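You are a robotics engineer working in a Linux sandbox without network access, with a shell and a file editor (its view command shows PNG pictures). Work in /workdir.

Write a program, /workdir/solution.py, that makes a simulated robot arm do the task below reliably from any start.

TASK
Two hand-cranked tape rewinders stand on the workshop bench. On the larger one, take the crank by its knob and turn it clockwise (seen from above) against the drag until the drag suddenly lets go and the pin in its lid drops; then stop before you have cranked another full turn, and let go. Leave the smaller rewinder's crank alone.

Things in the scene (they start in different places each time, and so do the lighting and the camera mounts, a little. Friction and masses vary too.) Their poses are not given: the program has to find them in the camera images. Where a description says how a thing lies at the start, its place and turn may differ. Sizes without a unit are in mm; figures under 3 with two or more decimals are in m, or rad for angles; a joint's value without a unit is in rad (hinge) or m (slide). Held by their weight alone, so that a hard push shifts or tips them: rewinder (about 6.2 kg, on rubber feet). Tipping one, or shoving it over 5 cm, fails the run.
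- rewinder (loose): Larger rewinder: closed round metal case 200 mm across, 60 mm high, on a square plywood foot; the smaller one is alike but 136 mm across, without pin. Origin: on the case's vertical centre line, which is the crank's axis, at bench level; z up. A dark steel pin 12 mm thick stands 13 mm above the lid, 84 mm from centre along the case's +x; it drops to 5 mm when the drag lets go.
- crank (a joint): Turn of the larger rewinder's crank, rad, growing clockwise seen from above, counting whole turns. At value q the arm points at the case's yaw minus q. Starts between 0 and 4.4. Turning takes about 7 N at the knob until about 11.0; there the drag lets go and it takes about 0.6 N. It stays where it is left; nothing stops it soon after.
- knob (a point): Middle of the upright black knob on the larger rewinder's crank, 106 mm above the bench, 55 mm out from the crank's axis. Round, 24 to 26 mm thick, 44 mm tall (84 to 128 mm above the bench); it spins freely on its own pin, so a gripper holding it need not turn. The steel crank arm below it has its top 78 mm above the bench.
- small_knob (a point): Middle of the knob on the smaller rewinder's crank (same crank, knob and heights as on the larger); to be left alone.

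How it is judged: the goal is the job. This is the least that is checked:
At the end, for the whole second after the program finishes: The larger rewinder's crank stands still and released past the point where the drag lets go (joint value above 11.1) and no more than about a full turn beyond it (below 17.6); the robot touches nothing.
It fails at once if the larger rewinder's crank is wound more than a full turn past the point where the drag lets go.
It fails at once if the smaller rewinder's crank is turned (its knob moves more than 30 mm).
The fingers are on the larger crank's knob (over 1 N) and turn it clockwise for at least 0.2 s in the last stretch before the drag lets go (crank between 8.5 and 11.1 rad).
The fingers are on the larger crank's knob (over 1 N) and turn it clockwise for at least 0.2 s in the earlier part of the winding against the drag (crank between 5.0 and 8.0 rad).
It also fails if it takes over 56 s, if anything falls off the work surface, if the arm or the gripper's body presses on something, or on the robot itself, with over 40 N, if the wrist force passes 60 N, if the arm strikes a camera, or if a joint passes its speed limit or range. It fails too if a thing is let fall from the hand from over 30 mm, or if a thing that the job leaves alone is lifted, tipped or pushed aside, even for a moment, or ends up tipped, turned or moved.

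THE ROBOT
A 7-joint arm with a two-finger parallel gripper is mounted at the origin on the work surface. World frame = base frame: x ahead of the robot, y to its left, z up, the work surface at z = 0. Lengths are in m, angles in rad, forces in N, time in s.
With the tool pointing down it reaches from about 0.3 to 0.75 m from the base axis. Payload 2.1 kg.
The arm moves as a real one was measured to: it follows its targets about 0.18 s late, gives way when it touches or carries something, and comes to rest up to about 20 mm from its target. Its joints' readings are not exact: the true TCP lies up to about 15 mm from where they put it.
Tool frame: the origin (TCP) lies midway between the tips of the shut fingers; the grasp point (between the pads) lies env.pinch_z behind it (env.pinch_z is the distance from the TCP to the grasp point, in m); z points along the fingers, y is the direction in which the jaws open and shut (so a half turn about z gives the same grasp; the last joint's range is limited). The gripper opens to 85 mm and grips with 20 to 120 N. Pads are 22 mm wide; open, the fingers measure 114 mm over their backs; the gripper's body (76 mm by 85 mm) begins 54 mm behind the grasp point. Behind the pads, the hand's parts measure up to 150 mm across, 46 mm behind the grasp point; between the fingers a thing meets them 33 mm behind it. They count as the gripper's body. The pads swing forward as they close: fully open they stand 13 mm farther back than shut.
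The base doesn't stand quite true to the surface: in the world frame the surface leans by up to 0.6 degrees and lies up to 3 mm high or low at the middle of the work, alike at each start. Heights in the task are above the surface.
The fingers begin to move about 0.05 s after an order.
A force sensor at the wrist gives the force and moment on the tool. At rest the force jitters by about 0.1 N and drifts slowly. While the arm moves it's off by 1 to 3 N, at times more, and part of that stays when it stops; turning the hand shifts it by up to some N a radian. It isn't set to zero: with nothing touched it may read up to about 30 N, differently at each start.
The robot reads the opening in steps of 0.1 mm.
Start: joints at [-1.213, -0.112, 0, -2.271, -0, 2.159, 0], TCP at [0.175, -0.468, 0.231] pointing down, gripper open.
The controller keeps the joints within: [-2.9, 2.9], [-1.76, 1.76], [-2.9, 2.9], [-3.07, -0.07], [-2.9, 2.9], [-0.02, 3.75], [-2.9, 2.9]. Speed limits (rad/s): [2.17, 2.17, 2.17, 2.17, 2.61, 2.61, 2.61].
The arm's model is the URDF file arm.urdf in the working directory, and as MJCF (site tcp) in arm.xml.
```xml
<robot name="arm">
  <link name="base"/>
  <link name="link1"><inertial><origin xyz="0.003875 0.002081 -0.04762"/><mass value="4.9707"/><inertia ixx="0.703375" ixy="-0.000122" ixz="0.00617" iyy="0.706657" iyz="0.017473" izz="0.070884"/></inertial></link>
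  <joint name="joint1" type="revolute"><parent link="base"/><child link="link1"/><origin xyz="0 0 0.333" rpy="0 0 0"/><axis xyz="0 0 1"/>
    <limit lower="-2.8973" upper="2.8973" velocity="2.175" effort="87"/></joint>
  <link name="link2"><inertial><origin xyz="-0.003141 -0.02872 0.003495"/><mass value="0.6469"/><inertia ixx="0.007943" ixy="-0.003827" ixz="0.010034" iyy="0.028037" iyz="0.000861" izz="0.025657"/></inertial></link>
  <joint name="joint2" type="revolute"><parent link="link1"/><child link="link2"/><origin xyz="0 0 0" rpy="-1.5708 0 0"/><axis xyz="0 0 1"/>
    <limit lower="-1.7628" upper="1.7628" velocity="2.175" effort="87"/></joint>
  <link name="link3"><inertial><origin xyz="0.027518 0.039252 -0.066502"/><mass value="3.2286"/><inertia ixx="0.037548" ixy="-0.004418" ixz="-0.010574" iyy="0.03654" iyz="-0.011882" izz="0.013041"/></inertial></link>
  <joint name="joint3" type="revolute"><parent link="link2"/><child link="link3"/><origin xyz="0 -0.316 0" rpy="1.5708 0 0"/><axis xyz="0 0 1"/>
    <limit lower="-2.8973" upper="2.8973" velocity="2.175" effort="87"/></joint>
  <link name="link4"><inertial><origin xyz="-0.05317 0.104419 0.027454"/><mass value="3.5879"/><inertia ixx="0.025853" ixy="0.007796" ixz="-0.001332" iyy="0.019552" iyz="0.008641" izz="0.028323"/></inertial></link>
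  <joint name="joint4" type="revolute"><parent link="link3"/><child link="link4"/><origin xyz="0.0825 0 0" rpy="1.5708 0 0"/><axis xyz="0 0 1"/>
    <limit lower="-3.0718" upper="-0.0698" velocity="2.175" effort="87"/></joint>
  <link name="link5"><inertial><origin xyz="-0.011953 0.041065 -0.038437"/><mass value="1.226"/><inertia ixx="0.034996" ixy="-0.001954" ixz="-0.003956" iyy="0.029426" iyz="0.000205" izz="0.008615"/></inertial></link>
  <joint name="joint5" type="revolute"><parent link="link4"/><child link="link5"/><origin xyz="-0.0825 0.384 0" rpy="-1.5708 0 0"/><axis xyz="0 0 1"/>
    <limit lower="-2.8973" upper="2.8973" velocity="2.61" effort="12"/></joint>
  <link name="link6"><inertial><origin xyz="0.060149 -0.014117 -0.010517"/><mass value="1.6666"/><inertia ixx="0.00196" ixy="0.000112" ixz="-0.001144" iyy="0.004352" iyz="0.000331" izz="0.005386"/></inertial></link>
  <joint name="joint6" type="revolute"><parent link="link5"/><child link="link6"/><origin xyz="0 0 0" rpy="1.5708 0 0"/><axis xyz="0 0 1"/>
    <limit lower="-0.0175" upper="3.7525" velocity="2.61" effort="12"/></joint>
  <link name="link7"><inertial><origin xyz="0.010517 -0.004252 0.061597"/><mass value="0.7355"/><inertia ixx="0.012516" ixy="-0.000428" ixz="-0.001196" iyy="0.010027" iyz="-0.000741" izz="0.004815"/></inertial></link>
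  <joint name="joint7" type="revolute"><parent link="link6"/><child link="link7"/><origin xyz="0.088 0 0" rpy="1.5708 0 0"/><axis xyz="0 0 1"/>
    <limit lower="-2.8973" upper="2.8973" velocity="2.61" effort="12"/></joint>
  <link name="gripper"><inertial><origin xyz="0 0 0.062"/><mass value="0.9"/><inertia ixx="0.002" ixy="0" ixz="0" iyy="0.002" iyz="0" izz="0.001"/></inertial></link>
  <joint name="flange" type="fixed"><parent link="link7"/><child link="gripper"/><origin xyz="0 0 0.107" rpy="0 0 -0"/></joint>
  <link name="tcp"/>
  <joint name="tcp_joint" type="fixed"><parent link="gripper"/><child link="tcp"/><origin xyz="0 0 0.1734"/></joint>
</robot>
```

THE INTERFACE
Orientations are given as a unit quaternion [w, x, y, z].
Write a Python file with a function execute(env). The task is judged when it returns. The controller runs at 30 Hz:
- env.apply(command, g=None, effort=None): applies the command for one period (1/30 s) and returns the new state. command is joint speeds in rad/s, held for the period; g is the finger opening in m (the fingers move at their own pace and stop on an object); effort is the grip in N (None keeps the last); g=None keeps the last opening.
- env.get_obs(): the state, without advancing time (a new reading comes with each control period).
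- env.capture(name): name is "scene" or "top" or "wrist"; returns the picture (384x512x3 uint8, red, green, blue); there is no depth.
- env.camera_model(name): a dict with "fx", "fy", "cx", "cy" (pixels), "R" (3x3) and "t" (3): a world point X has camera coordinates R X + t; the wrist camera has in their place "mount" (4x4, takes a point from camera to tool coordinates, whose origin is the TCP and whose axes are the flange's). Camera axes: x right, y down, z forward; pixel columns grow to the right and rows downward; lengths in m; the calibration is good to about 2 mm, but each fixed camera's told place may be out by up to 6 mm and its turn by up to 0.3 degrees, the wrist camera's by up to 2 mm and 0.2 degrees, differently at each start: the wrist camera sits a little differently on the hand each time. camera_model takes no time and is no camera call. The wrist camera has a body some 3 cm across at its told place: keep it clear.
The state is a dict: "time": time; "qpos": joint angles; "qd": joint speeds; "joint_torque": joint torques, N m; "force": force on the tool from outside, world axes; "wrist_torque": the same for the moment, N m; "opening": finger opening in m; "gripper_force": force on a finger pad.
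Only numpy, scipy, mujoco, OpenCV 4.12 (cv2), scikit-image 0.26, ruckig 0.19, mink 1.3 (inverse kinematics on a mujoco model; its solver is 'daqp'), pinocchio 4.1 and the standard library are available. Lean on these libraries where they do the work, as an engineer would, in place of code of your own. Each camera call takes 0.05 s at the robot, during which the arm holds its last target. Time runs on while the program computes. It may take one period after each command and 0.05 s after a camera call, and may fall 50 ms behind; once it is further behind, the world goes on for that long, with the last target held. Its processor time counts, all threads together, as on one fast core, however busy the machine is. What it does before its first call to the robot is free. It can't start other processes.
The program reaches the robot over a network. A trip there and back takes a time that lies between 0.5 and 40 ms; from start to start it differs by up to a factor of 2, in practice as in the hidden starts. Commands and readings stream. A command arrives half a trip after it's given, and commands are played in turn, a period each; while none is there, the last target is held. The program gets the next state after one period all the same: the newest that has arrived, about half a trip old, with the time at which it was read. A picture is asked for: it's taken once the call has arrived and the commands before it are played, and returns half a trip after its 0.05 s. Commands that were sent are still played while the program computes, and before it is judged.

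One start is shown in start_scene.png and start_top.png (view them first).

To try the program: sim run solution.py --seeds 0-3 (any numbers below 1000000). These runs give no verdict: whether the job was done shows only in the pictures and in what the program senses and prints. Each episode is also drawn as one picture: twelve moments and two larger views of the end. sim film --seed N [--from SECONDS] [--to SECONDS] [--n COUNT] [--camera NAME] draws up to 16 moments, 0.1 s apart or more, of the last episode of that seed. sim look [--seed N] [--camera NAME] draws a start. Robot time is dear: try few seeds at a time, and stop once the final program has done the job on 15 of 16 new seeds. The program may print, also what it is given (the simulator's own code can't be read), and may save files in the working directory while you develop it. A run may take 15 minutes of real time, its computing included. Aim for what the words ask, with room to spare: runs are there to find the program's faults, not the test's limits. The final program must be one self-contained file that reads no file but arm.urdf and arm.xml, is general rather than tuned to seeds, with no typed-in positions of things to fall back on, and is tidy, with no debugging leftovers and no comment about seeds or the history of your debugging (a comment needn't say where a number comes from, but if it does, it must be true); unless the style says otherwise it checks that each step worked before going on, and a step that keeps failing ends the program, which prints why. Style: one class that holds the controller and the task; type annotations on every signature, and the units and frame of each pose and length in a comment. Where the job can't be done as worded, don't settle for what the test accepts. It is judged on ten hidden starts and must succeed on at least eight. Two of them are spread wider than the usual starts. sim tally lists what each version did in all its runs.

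View /workdir/start_scene.png

View /workdir/start_top.png

```bash
cd /workdir; ls -la; cat arm.xml; sim --help; sim run --help; sim look --help; nproc
```

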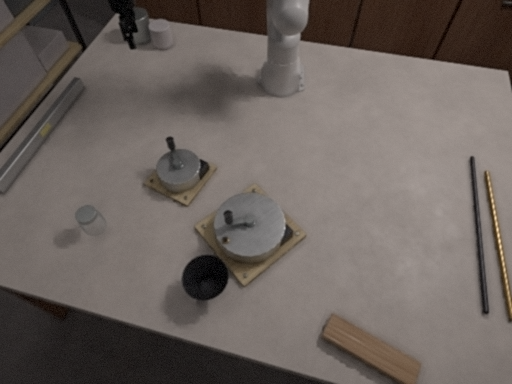

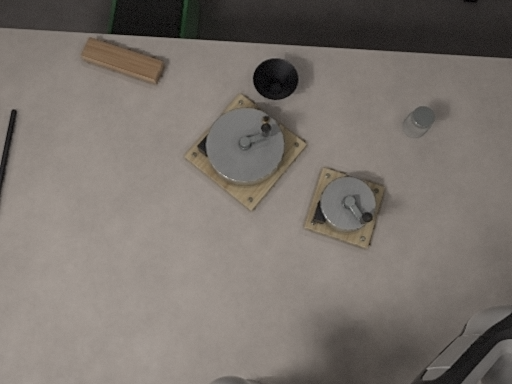

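```text
total 484
drwxr-xr-x  3 agent agent   4096 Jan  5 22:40 .
drwxr-xr-x 23 root  root    4096 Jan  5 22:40 ..
-rw-r--r--  1 agent agent   3563 Jan  1  1970 arm.urdf
-rw-r--r--  1 agent agent   2535 Jan  1  1970 arm.xml
drwxr-xr-x  2 agent agent   4096 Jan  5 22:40 pics
-rw-r--r--  1 agent agent 242616 Jan  1  1970 start_scene.png
-rw-r--r--  1 agent agent 227545 Jan  1  1970 start_top.png
<mujoco model="arm">
  <compiler angle="radian" eulerseq="XYZ"/>
  <worldbody>
    <body name="link1" pos="0 0 0.333" euler="0 0 0">
      <joint name="joint1" axis="0 0 1" range="-2.8973 2.8973" armature="0.0347"/>
      <inertial pos="0.003875 0.002081 -0.04762" mass="4.9707" fullinertia="0.703375 0.706657 0.070884 -0.000122 0.00617 0.017473"/>
      <body name="link2" pos="0 0 0" euler="-1.5708 0 0">
        <joint name="joint2" axis="0 0 1" range="-1.7628 1.7628" armature="0.0878"/>
        <inertial pos="-0.003141 -0.02872 0.003495" mass="0.6469" fullinertia="0.007943 0.028037 0.025657 -0.003827 0.010034 0.000861"/>
        <body name="link3" pos="0 -0.316 0" euler="1.5708 0 0">
          <joint name="joint3" axis="0 0 1" range="-2.8973 2.8973" armature="0.0958"/>
          <inertial pos="0.027518 0.039252 -0.066502" mass="3.2286" fullinertia="0.037548 0.03654 0.013041 -0.004418 -0.010574 -0.011882"/>
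          <body name="link4" pos="0.0825 0 0" euler="1.5708 0 0">
            <joint name="joint4" axis="0 0 1" range="-3.0718 -0.0698" armature="0.032"/>
            <inertial pos="-0.05317 0.104419 0.027454" mass="3.5879" fullinertia="0.025853 0.019552 0.028323 0.007796 -0.001332 0.008641"/>
            <body name="link5" pos="-0.0825 0.384 0" euler="-1.5708 0 0">
              <joint name="joint5" axis="0 0 1" range="-2.8973 2.8973" armature="0.0621"/>
              <inertial pos="-0.011953 0.041065 -0.038437" mass="1.226" fullinertia="0.034996 0.029426 0.008615 -0.001954 -0.003956 0.000205"/>
              <body name="link6" pos="0 0 0" euler="1.5708 0 0">
                <joint name="joint6" axis="0 0 1" range="-0.0175 3.7525" armature="0.0664"/>
                <inertial pos="0.060149 -0.014117 -0.010517" mass="1.6666" fullinertia="0.00196 0.004352 0.005386 0.000112 -0.001144 0.000331"/>
                <body name="link7" pos="0.088 0 0" euler="1.5708 0 0">
                  <joint name="joint7" axis="0 0 1" range="-2.8973 2.8973" armature="0.021"/>
                  <inertial pos="0.010517 -0.004252 0.061597" mass="0.7355" fullinertia="0.012516 0.010027 0.004815 -0.000428 -0.001196 -0.000741"/>
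                  <body name="gripper" pos="0 0 0.107" euler="0 0 -0">
                    <inertial pos="0 0 0.062" mass="0.9" diaginertia="0.002 0.002 0.001"/>
                    <site name="tcp" pos="0 0 0.1734"/>
                  </body>
                </body>
              </body>
            </body>
          </body>
        </body>
      </body>
    </body>
  </worldbody>
</mujoco>usage: sim [-h] {run,look,film,tally} ...

positional arguments:
  {run,look,film,tally}

options:
  -h, --help            show this help message and exit
usage: sim run [-h] [--seeds SEEDS] [--film] program

positional arguments:
  program

options:
  -h, --help     show this help message and exit
  --seeds SEEDS
  --film
usage: sim look [-h] [--seed SEED] [--camera CAMERA]

options:
  -h, --help       show this help message and exit
  --seed SEED
  --camera CAMERA
4
```

```bash
cd /workdir; mkdir -p data; cat > probe.py <<'E'
import numpy as np, pickle, time, os
def execute(env):
    d={n:env.capture(n) for n in ("scene","top","wrist")}
    d['cam']={n:env.camera_model(n) for n in ("scene","top","wrist")}
    d['obs']=env.get_obs()
    k=len([f for f in os.listdir('data') if f.startswith('s')])
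    import hashlib
    h=hashlib.md5(d['top'].tobytes()).hexdigest()[:6]
    pickle.dump(d,open(f'data/s_{h}.pkl','wb'))
    print(h, env.pinch_z, d['cam'], d['obs'], [a for a in dir(env) if not a.startswith('_')])
E
sim run probe.py --seeds 0-1; ls data pics; sim tally; for s in 2 3; do sim look --seed $s --camera top; done
```

```text
seed 0: ran (1.47 s)
  peaks (forces smoothed over 0.04 s; joint_speed as a share of its limit): {'wrist_N': 0.06, 'joint_speed': 0.0}
  printed:
    04646e 0.0187 {'scene': {'fx': 362.54358271498756, 'fy': 362.54358271498756, 'cx': 250.61801212350798, 'cy': 180.44748537497674, 'R': array([[-0.30756985,  0.95143441,  0.01316662],
           [ 0.78370591,  0.26114735, -0.56356642],
           [-0.53963491, -0.16301728, -0.82596582]]), 't': array([ 0.14017455, -0.35095527,  1.40400864])}, 'top': {'fx': 476.24737434308815, 'fy': 476.24737434308815, 'cx': 254.15899316411094, 'cy': 185.80852359552458, 'R': array([[-2.42263362e-02, -9.99688344e-01, -6.02495250e-03],
           [-9.76086868e-01,  2.49558361e-02, -2.15943587e-01],
           [ 2.16026645e-01,  6.49355060e-04, -9.76387253e-01]]), 't': array([0.01076657, 0.52446163, 1.11813134])}, 'wrist': {'fx': 380.74834443703776, 'fy': 380.74834443703776, 'cx': 253.25280276565374, 'cy': 191.2357040383266, 'mount': array([[-9.93304008e-04,  9.59897482e-01,  2.80349491e-01,
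            -7.00259061e-02],
           [-9.99999203e-01, -7.35019424e-04, -1.02643283e-03,
            -1.41607124e-02],
           [-7.79207971e-04, -2.80350287e-01,  9.59897447e-01,
            -1.42292816e-01],
           [ 0.00000000e+00,  0.00000000e+00,  0.00000000e+00,
             1.00000000e+00]])}} {'time': 0.1667, 'qpos': array([-1.21300055e+00, -1.11107855e-01, -1.65487407e-06, -2.27335909e+00,
           -1.40700400e-06,  2.15927352e+00, -1.22607029e-06]), 'qd': array([-0.00019222, -0.00346957, -0.0013302 , -0.00178851,  0.00017739,
           -0.00121494,  0.00107887]), 'joint_torque': array([ 1.69282210e-01, -2.63065892e+01,  6.07513874e-02,  2.28449713e+01,
            5.85816418e-01,  2.55974627e+00,  1.89852956e-02]), 'force': array([ 2.47873965,  4.45916247, -7.43509367]), 'wrist_torque': array([ 0.12927307, -0.00395272,  0.04358822]), 'gripper_force': 0.0, 'opening': 0.085386} ['IKError', 'apply', 'camera_model', 'capture', 'get_obs', 'pinch_z']
seed 1: ran (1.47 s)
  peaks (forces smoothed over 0.04 s; joint_speed as a share of its limit): {'wrist_N': 0.06, 'joint_speed': 0.0}
  printed:
    e9be92 0.0187 {'scene': {'fx': 362.54358271498756, 'fy': 362.54358271498756, 'cx': 250.61801212350798, 'cy': 180.44748537497674, 'R': array([[-0.25866012,  0.96590601,  0.01097842],
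           [ 0.78962056,  0.21797182, -0.57357446],
           [-0.556412  , -0.13969206, -0.81907986]]), 't': array([ 0.11082346, -0.35796174,  1.3791455 ])}, 'top': {'fx': 476.24737434308815, 'fy': 476.24737434308815, 'cx': 254.15899316411094, 'cy': 185.80852359552458, 'R': array([[-0.03902007, -0.9991621 , -0.0123505 ],
           [-0.97412928,  0.04079003, -0.22227982],
           [ 0.22259735,  0.00335761, -0.97490469]]), 't': array([0.03211452, 0.51833683, 1.13995407])}, 'wrist': {'fx': 380.74834443703776, 'fy': 380.74834443703776, 'cx': 253.25280276565374, 'cy': 191.2357040383266, 'mount': array([[-9.93304008e-04,  9.59897482e-01,  2.80349491e-01,
            -7.00260406e-02],
           [-9.99999203e-01, -7.35019424e-04, -1.02643283e-03,
            -1.41600093e-02],
           [-7.79207971e-04, -2.80350287e-01,  9.59897447e-01,
            -1.42294639e-01],
           [ 0.00000000e+00,  0.00000000e+00,  0.00000000e+00,
             1.00000000e+00]])}} {'time': 0.1667, 'qpos': array([-1.21300299e+00, -1.11111030e-01, -5.81213435e-06, -2.27335540e+00,
           -6.25343525e-06,  2.15927741e+00, -3.07073686e-06]), 'qd': array([-0.00152161,  0.00197511, -0.00274532, -0.00181577, -0.00104442,
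           -0.00031415,  0.00018861]), 'joint_torque': array([  0.16386717, -26.33263897,   0.0650669 ,  22.80885705,
             0.63571648,   2.53247045,   0.05022316]), 'force': array([ 0.63702441, -4.13466839, -1.99423985]), 'wrist_torque': array([ 0.00460576, -0.00886156, -0.00058503]), 'gripper_force': 0.0, 'opening': 0.085386} ['IKError', 'apply', 'camera_model', 'capture', 'get_obs', 'pinch_z']
2 run
data:
s_04646e.pkl
s_e9be92.pkl

pics:
version 1, probe.py: 2 runs, on seeds 0-1; peak wrist force 0 N, highest fall 0 mm, largest shift of a thing to be left alone 0 mm
The program as it stands hasn't run.
picture: /workdir/pics/look_1.png
picture: /workdir/pics/look_2.png
```

```bash
cd /workdir; for s in 4 5 6 7 8 9 10 11 12 13; do sim look --seed $s --camera top; done; python3 -c "
import cv2,numpy as np
I=[cv2.imread(f'pics/look_{i}.png') for i in range(1,13)]
print(I[0].shape)
I=[cv2.resize(i,(512,384)) for i in I]
cv2.imwrite('m.png',np.vstack([np.hstack(I[r*3:r*3+3]) for r in range(4)]))"
```

View /workdir/m.png

```text
picture: /workdir/pics/look_3.png
picture: /workdir/pics/look_4.png
picture: /workdir/pics/look_5.png
picture: /workdir/pics/look_6.png
picture: /workdir/pics/look_7.png
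picture: /workdir/pics/look_8.png
picture: /workdir/pics/look_9.png
picture: /workdir/pics/look_10.png
picture: /workdir/pics/look_11.png
picture: /workdir/pics/look_12.png
(384, 512, 3)
```

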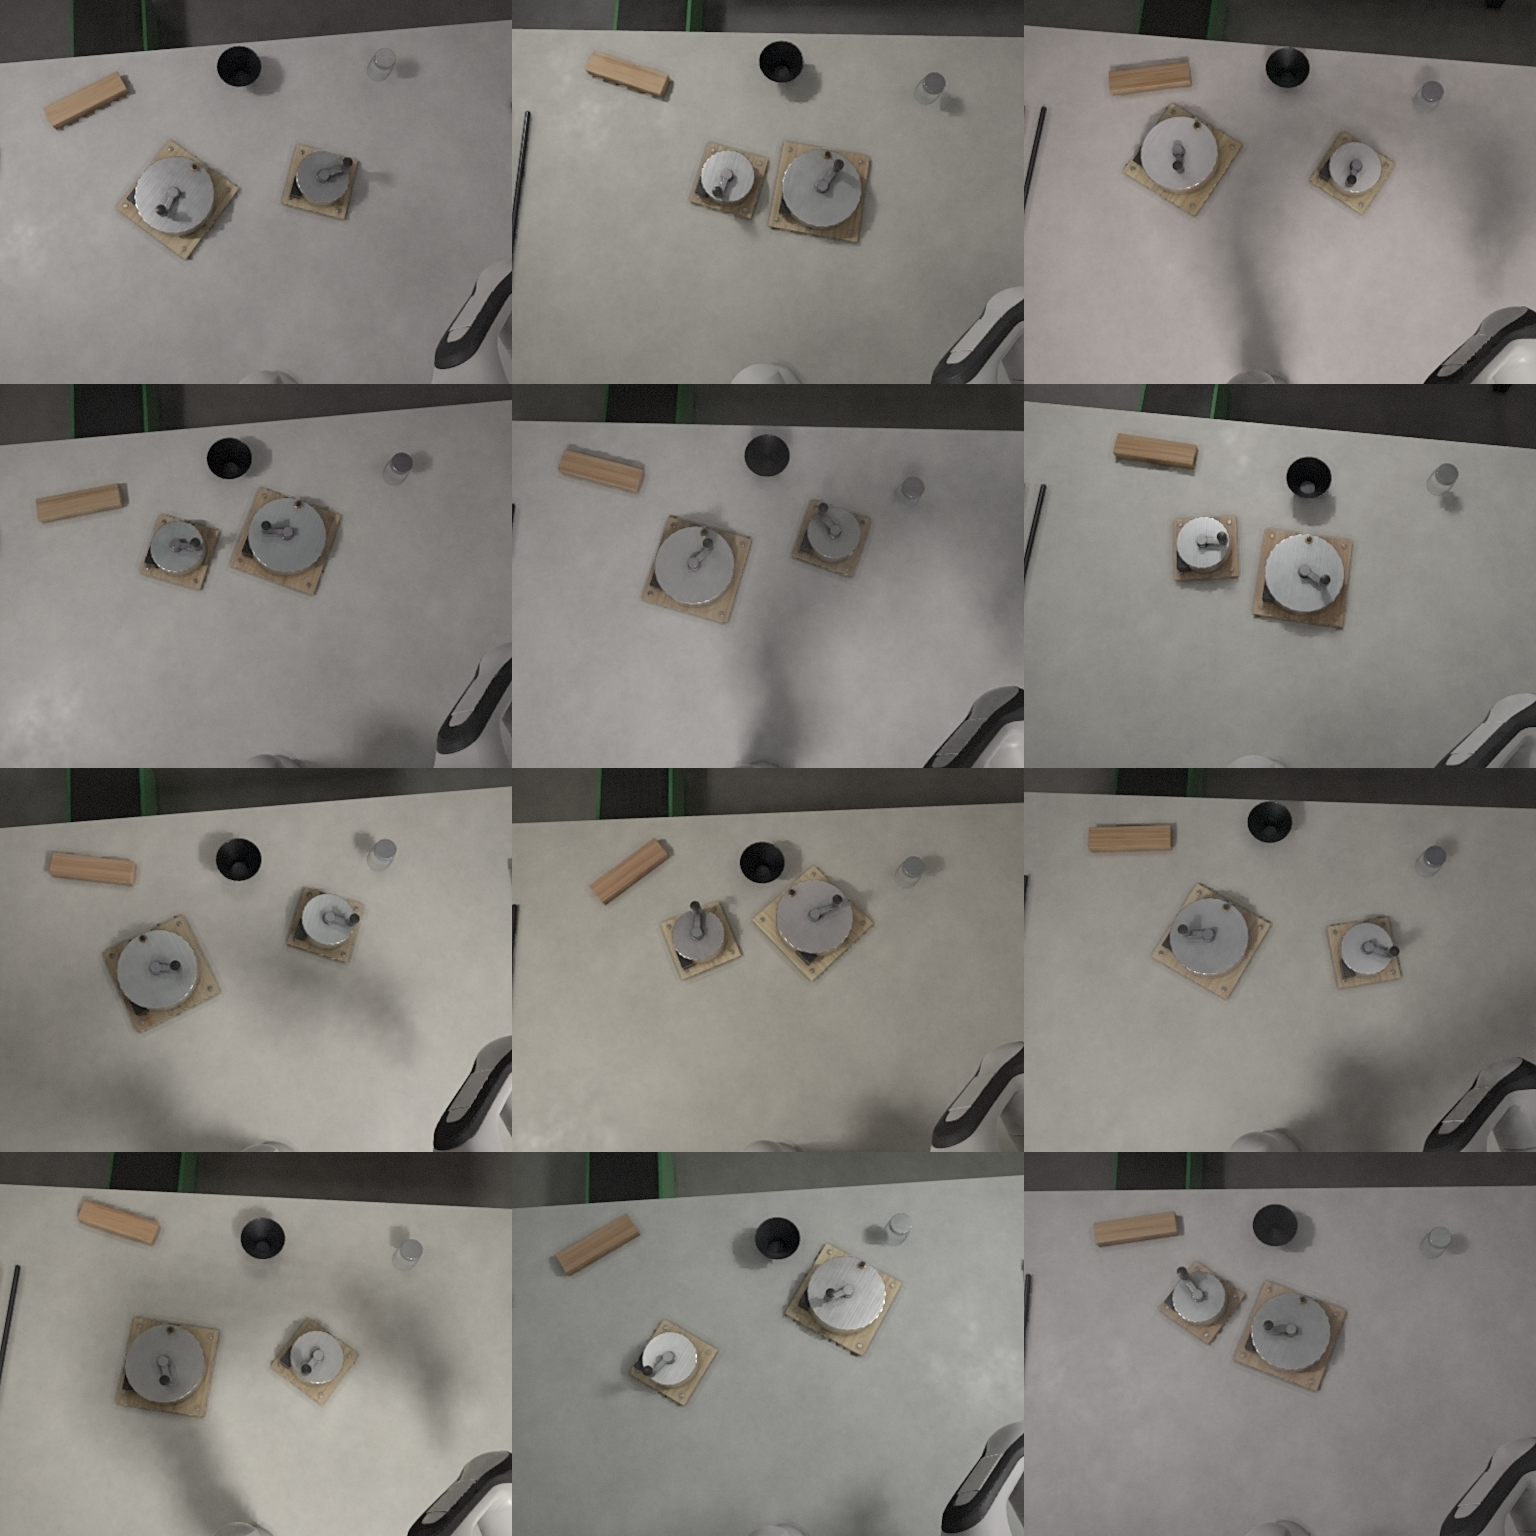

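```bash
cd /workdir; cat > probe2.py <<'E'
import numpy as np, pickle, cv2, mujoco, hashlib
from scipy.spatial.transform import Rotation as Ro
from scipy import ndimage
m=mujoco.MjModel.from_xml_path('arm.xml'); d=mujoco.MjData(m)
def fk(q):
    d.qpos[:]=q; mujoco.mj_kinematics(m,d); mujoco.mj_comPos(m,d)
    J=np.zeros((6,7)); mujoco.mj_jacSite(m,d,J[:3],J[3:],0)
    return d.site_xpos[0].copy(), d.site_xmat[0].reshape(3,3).copy(),J
def ik(p,R,q):
    q=q.copy()
    for _ in range(40):
        P,r,J=fk(q); e=np.r_[p-P,Ro.from_matrix(R@r.T).as_rotvec()]
        J=np.vstack([J,np.eye(7)[2]]); e=np.r_[e,-q[2]]
        s=np.linalg.solve(J.T@J+1e-4*np.eye(7),J.T@e); q+=s*min(1,.3/(abs(s).max()+1e-9))
    return q
def proj(c,X):
    Y=X@c['R'].T+c['t']; return np.stack([c['fx']*Y[...,0]/Y[...,2]+c['cx'],c['fy']*Y[...,1]/Y[...,2]+c['cy']],-1)
def find(img,c,rad):
    s=.003; xs=np.arange(.15,.95,s); ys=np.arange(-.55,.55,s)
    X=np.stack([*np.meshgrid(xs,ys,indexing='ij'),np.full((len(xs),len(ys)),.06)],-1)
    r=cv2.remap(img.astype(np.float32),proj(c,X).astype(np.float32),None,cv2.INTER_LINEAR,borderMode=cv2.BORDER_REPLICATE)
    r=cv2.GaussianBlur(np.log(r+10),(0,0),.8)
    gx=cv2.Sobel(r,-1,0,1)/8; gy=cv2.Sobel(r,-1,1,0)/8
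    n=(gx*gx+gy*gy).sum(-1)+3*.015**2
    a=(gx*gx-gy*gy).sum(-1)/n; b=(2*gx*gy).sum(-1)/n
    k=np.arange(-40,41)*s; u,v=np.meshgrid(k,k,indexing='ij'); w=np.exp(-.5*((np.hypot(u,v)-rad)/.002)**2); w/=w.sum(); t=2*np.arctan2(v,u)
    S=cv2.filter2D(a,-1,w*np.cos(t))+cv2.filter2D(b,-1,w*np.sin(t))
    i,j=np.unravel_index(S.argmax(),S.shape); best=S[i,j]; S[max(i-10,0):i+10,max(0,j-10):j+10]=0
    return np.array([xs[i],ys[j]]),best,S.max()
def execute(env):
    D={n:env.capture(n) for n in ("scene","top")}
    D['cam']={n:env.camera_model(n) for n in ("scene","top","wrist")}
    c,*sc=find(D['top'],D['cam']['top'],.1); print(c,sc,find(D['scene'],D['cam']['scene'],.1),find(D['top'],D['cam']['top'],.068))
    qt=np.array([-1.213,-.112,0,-2.271,0,2.159,0]); log=[]; D['w']=[]
    a=np.arctan2(c[1],c[0]); R=Ro.from_euler('z',a).as_matrix()@np.diag([1,-1,-1.])
    for p,T in (([*c,.23],2.2),([*(c+.05*R[:2,1]),.19],1),([*(c-.05*R[:2,1]),.19],1),([*c,.16],1)):
        q1=ik(np.array(p),R,qt); q0=qt.copy(); n=int(T*30)
        for i in range(1,n+22):
            s=min(i/n,1); q=q0+(q1-q0)*s**3*(10-15*s+6*s*s)
            o=env.apply((q-qt)*30); qt=q; log.append((qt,o))
        im=env.capture('wrist'); o=env.get_obs(); D['w'].append((im,o)); print(np.round(fk(o['qpos'])[0]-p,4),np.round(o['qpos']-qt,4),o['force'])
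    D['log']=log
    h=hashlib.md5(D['top'].tobytes()).hexdigest()[:6]; print(h)
    pickle.dump(D,open(f'data/p_{h}.pkl','wb'))
E
sim run probe2.py --seeds 9-12; python3 -c "
import cv2,numpy as np,pickle,glob
F=sorted(glob.glob('data/p_*'));print(F)
cv2.imwrite('m.png',np.vstack([np.hstack([w[0] for w in pickle.load(open(f,'rb'))['w']]) for f in F])[...,::-1])"
```

View /workdir/m.png

```text
seed 9: ran (9.71 s, 0.06 s of it while the program computed)
  peaks (forces smoothed over 0.04 s; joint_speed as a share of its limit): {'wrist_N': 1.29, 'joint_speed': 0.41}
  printed:
    [ 0.627 -0.121] [np.float32(0.65318733), np.float32(0.48036045)] (array([ 0.621, -0.118]), np.float32(0.7490873), np.float32(0.43580115)) (array([0.591, 0.176]), np.float32(0.68428123), np.float32(0.5330503))
    [-0.0024  0.0032 -0.0059] [-0.0007 -0.0124  0.0049 -0.0359  0.      0.0341  0.0001] [-3.34162433  1.69721522 -3.35385183]
    [-0.0008  0.0027 -0.004 ] [ 0.0046  0.0093 -0.0008  0.0063  0.     -0.0099  0.0241] [-3.21085559  1.71545376 -3.05094035]
    [-0.0012  0.0026 -0.0039] [ 0.0044  0.0094 -0.0006  0.0063  0.     -0.0098 -0.0163] [-3.46708373  1.82700526 -3.4709657 ]
    [-0.0007  0.0025 -0.0033] [ 0.005   0.0096 -0.0014  0.0088  0.     -0.0118  0.024 ] [-3.28975811  1.45989511 -3.61409626]
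    0f0d35
seed 10: ran (9.71 s, 0.06 s of it while the program computed)
  peaks (forces smoothed over 0.04 s; joint_speed as a share of its limit): {'wrist_N': 1.75, 'joint_speed': 0.6}
  printed:
    [0.543 0.173] [np.float32(0.6907022), np.float32(0.4197265)] (array([0.549, 0.179]), np.float32(0.81379735), np.float32(0.42111677)) (array([ 0.522, -0.226]), np.float32(0.6903532), np.float32(0.6060927))
    [-0.0035  0.0015 -0.0059] [-0.0028 -0.0106  0.0071 -0.0325  0.      0.0339  0.0087] [3.33566052 4.8434433  4.34674929]
    [-0.0016  0.0024 -0.0035] [ 0.0055  0.0106 -0.0007  0.0079 -0.     -0.0108  0.0247] [3.00246989 4.8499503  4.41817137]
    [-0.0015  0.0011 -0.0035] [ 0.0028  0.0106  0.0001  0.0079  0.     -0.0106 -0.0171] [3.25941047 4.81044173 4.24470849]
    [-0.0018  0.0022 -0.0029] [ 0.0055  0.0098 -0.0008  0.0087  0.     -0.0119  0.0246] [3.06436023 5.02807682 4.5658244 ]
    88113c
seed 11: ran (9.68 s, 0.06 s of it while the program computed)
  peaks (forces smoothed over 0.04 s; joint_speed as a share of its limit): {'wrist_N': 1.89, 'joint_speed': 0.68}
  printed:
    [0.441 0.239] [np.float32(0.77050483), np.float32(0.4572118)] (array([0.447, 0.236]), np.float32(0.7219131), np.float32(0.41546154)) (array([ 0.477, -0.139]), np.float32(0.78277254), np.float32(0.5930583))
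    [-0.0035  0.0004 -0.0047] [-0.0048  0.0041  0.0092 -0.006   0.      0.0003  0.0125] [-0.82172042  4.2030358  -2.71855171]
    [-0.0024  0.0023 -0.0028] [ 0.0065  0.0098 -0.0005  0.0071  0.     -0.0112  0.0255] [-0.41855901  4.58608333 -2.45619348]
    [-0.0014 -0.0001 -0.0028] [ 0.0006  0.0098  0.0009  0.0071  0.     -0.0109 -0.0179] [-0.7638074   4.63001758 -2.43844276]
    [-0.0025  0.0021 -0.0022] [ 0.0064  0.0088 -0.0004  0.0077  0.     -0.0122  0.0254] [-0.64885393  4.48428454 -2.41433731]
    713feb
seed 12: ran (9.68 s, 0.06 s of it while the program computed)
  peaks (forces smoothed over 0.04 s; joint_speed as a share of its limit): {'wrist_N': 1.15, 'joint_speed': 0.35}
  printed:
    [ 0.621 -0.211] [np.float32(0.73317116), np.float32(0.47474563)] (array([ 0.63 , -0.211]), np.float32(0.6041963), np.float32(0.42237547)) (array([0.486, 0.245]), np.float32(0.84148383), np.float32(0.5548334))
    [-0.002   0.0034 -0.0059] [-0.0003 -0.013   0.0042 -0.0371  0.      0.0341  0.    ] [ 2.63829102  4.67487273 -1.51503413]
    [-0.0006  0.0027 -0.004 ] [ 0.0044  0.0092 -0.0009  0.0062  0.     -0.0099  0.0239] [ 2.53554907  4.58984786 -1.65903945]
    [-0.0009  0.0028 -0.004 ] [ 0.0046  0.0092 -0.0007  0.0062  0.     -0.0097 -0.0162] [ 2.90146386  4.53553929 -1.56530198]
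    [-0.0004  0.0025 -0.0033] [ 0.0049  0.0096 -0.0015  0.0088  0.     -0.0117  0.0238] [ 2.709927    4.35693232 -1.50730377]
    68d475
seed 9 drawn, picture: /workdir/pics/film_6_9.png
seed 10 drawn, picture: /workdir/pics/film_6_10.png
seed 11 drawn, picture: /workdir/pics/film_6_11.png
seed 12 drawn, picture: /workdir/pics/film_6_12.png
4 run
['data/p_0f0d35.pkl', 'data/p_68d475.pkl', 'data/p_713feb.pkl', 'data/p_88113c.pkl']
```

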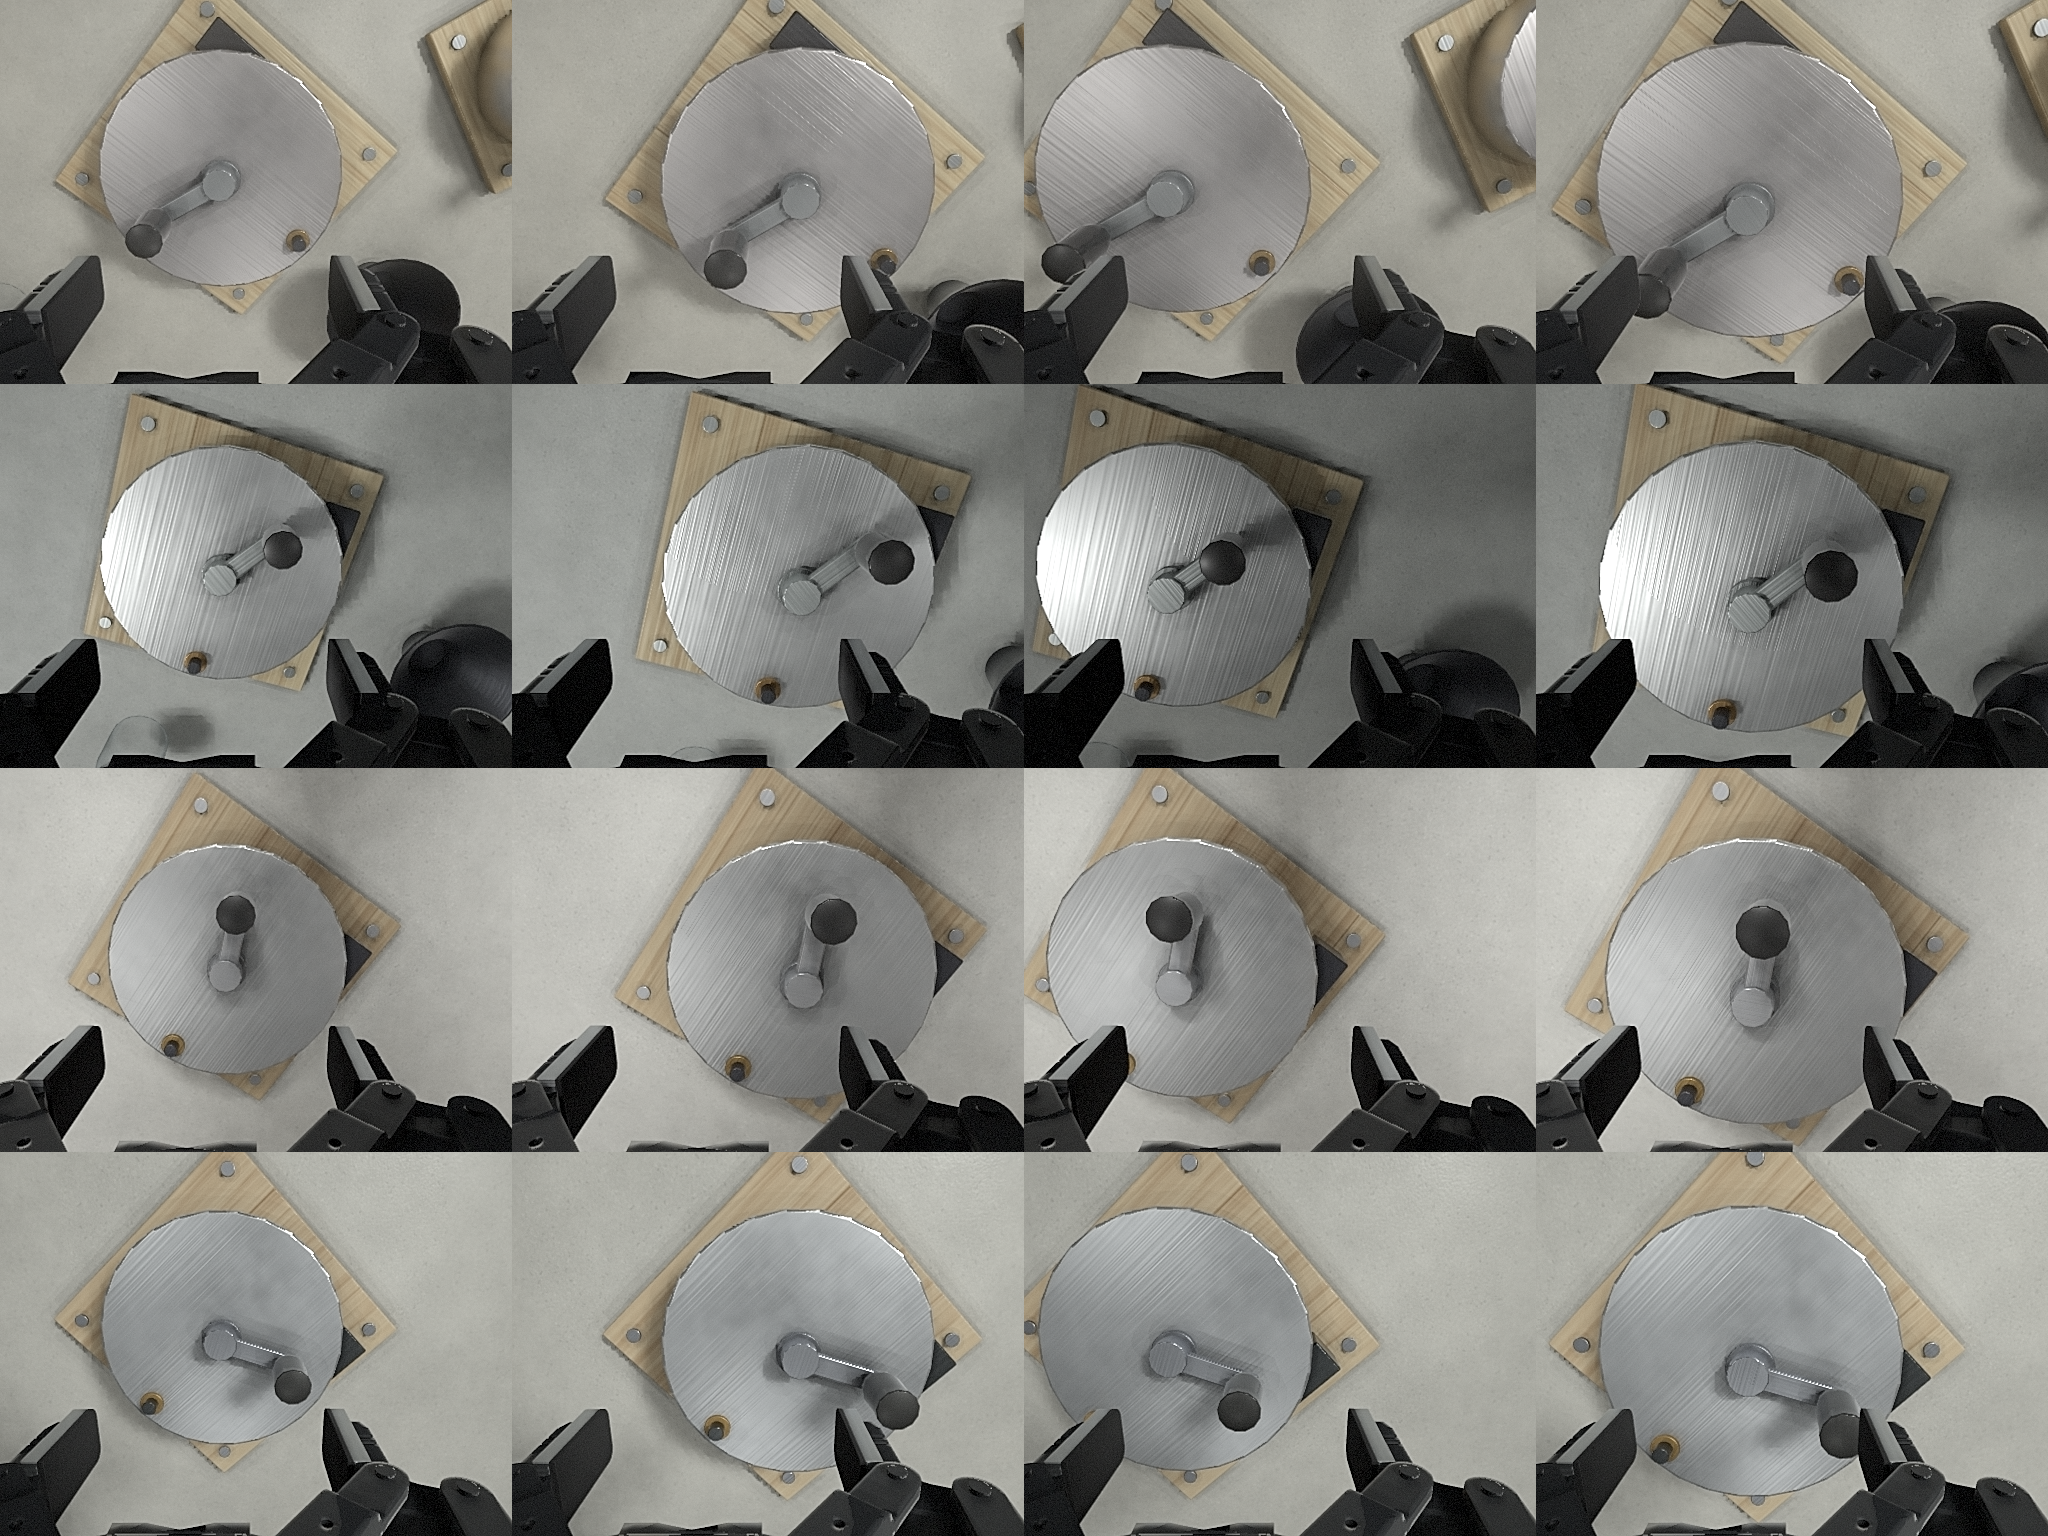

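```bash
cd /workdir; cat > t1.py <<'E'
import pickle,glob,cv2,numpy as np
from probe2 import *
rows=[]
for f in sorted(glob.glob('data/[ps]_*')):
    D=pickle.load(open(f,'rb')); res=[]
    xs=np.arange(.6,.95,.002); ys=np.arange(-.2,.2,.002)
    out={}
    def S(img,c,z,rad):
        s=.002
        X=np.stack([*np.meshgrid(xs,ys,indexing='ij'),np.full((len(xs),len(ys)),z)],-1)
        r=cv2.remap(img.astype(np.float32),proj(c,X).astype(np.float32),None,cv2.INTER_LINEAR,borderMode=cv2.BORDER_REPLICATE)
        r=cv2.GaussianBlur(r,(0,0),.8).mean(-1)
        gx=cv2.Sobel(r,-1,0,1)/8; gy=cv2.Sobel(r,-1,1,0)/8
        k=np.arange(-40,41)*s; u,v=np.meshgrid(k,k,indexing='ij'); w=np.exp(-.5*((np.hypot(u,v)-rad)/.0015)**2); w/=w.sum(); t=np.arctan2(v,u)
        return cv2.filter2D(gx,-1,w*np.cos(t))+cv2.filter2D(gy,-1,w*np.sin(t))
    for z in np.arange(.06,.22,.005):
      for rad in (.042,.046,.05,.054):
        s=S(D['top'],D['cam']['top'],z,rad)+S(D['scene'],D['cam']['scene'],z,rad); i,j=np.unravel_index(s.argmax(),s.shape); res.append((s.max(),z,rad,xs[i],ys[j]))
    print(f,np.round(max(res),3), [np.round(-D['cam'][n]['R'].T@D['cam'][n]['t'],2) for n in('top','scene')])
    if 'log' in D: print(' min z in transit',min(fk(o['qpos'])[0][2] for q,o in D['log'][:80]))
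E
python3 t1.py
```

View /workdir/pics/film_6_9.png

```text
data/p_0f0d35.pkl [3.068e+01 8.000e-02 5.400e-02 7.720e-01 1.000e-02] [array([0.26, 0.01, 1.23]), array([1.08, 0.19, 0.93])]
 min z in transit 0.2235892165763858
data/p_68d475.pkl [29.364  0.07   0.054  0.78  -0.05 ] [array([0.27, 0.02, 1.22]), array([1.08, 0.19, 0.96])]
 min z in transit 0.22347476490656704
data/p_713feb.pkl [2.6599e+01 1.5000e-01 5.4000e-02 7.5000e-01 1.2000e-02] [array([ 0.26, -0.  ,  1.24]), array([1.07, 0.2 , 0.95])]
 min z in transit 0.22527986631613872
data/p_88113c.pkl [24.01   0.07   0.054  0.85   0.034] [array([ 0.29, -0.  ,  1.24]), array([1.08, 0.19, 0.94])]
 min z in transit 0.22389669600429435
data/s_04646e.pkl [27.943  0.085  0.054  0.816 -0.034] [array([ 0.27, -0.  ,  1.21]), array([1.08, 0.19, 0.96])]
data/s_e9be92.pkl [ 2.5871e+01  1.5000e-01  5.4000e-02  7.6400e-01 -4.0000e-03] [array([0.25, 0.01, 1.23]), array([1.08, 0.16, 0.92])]
```

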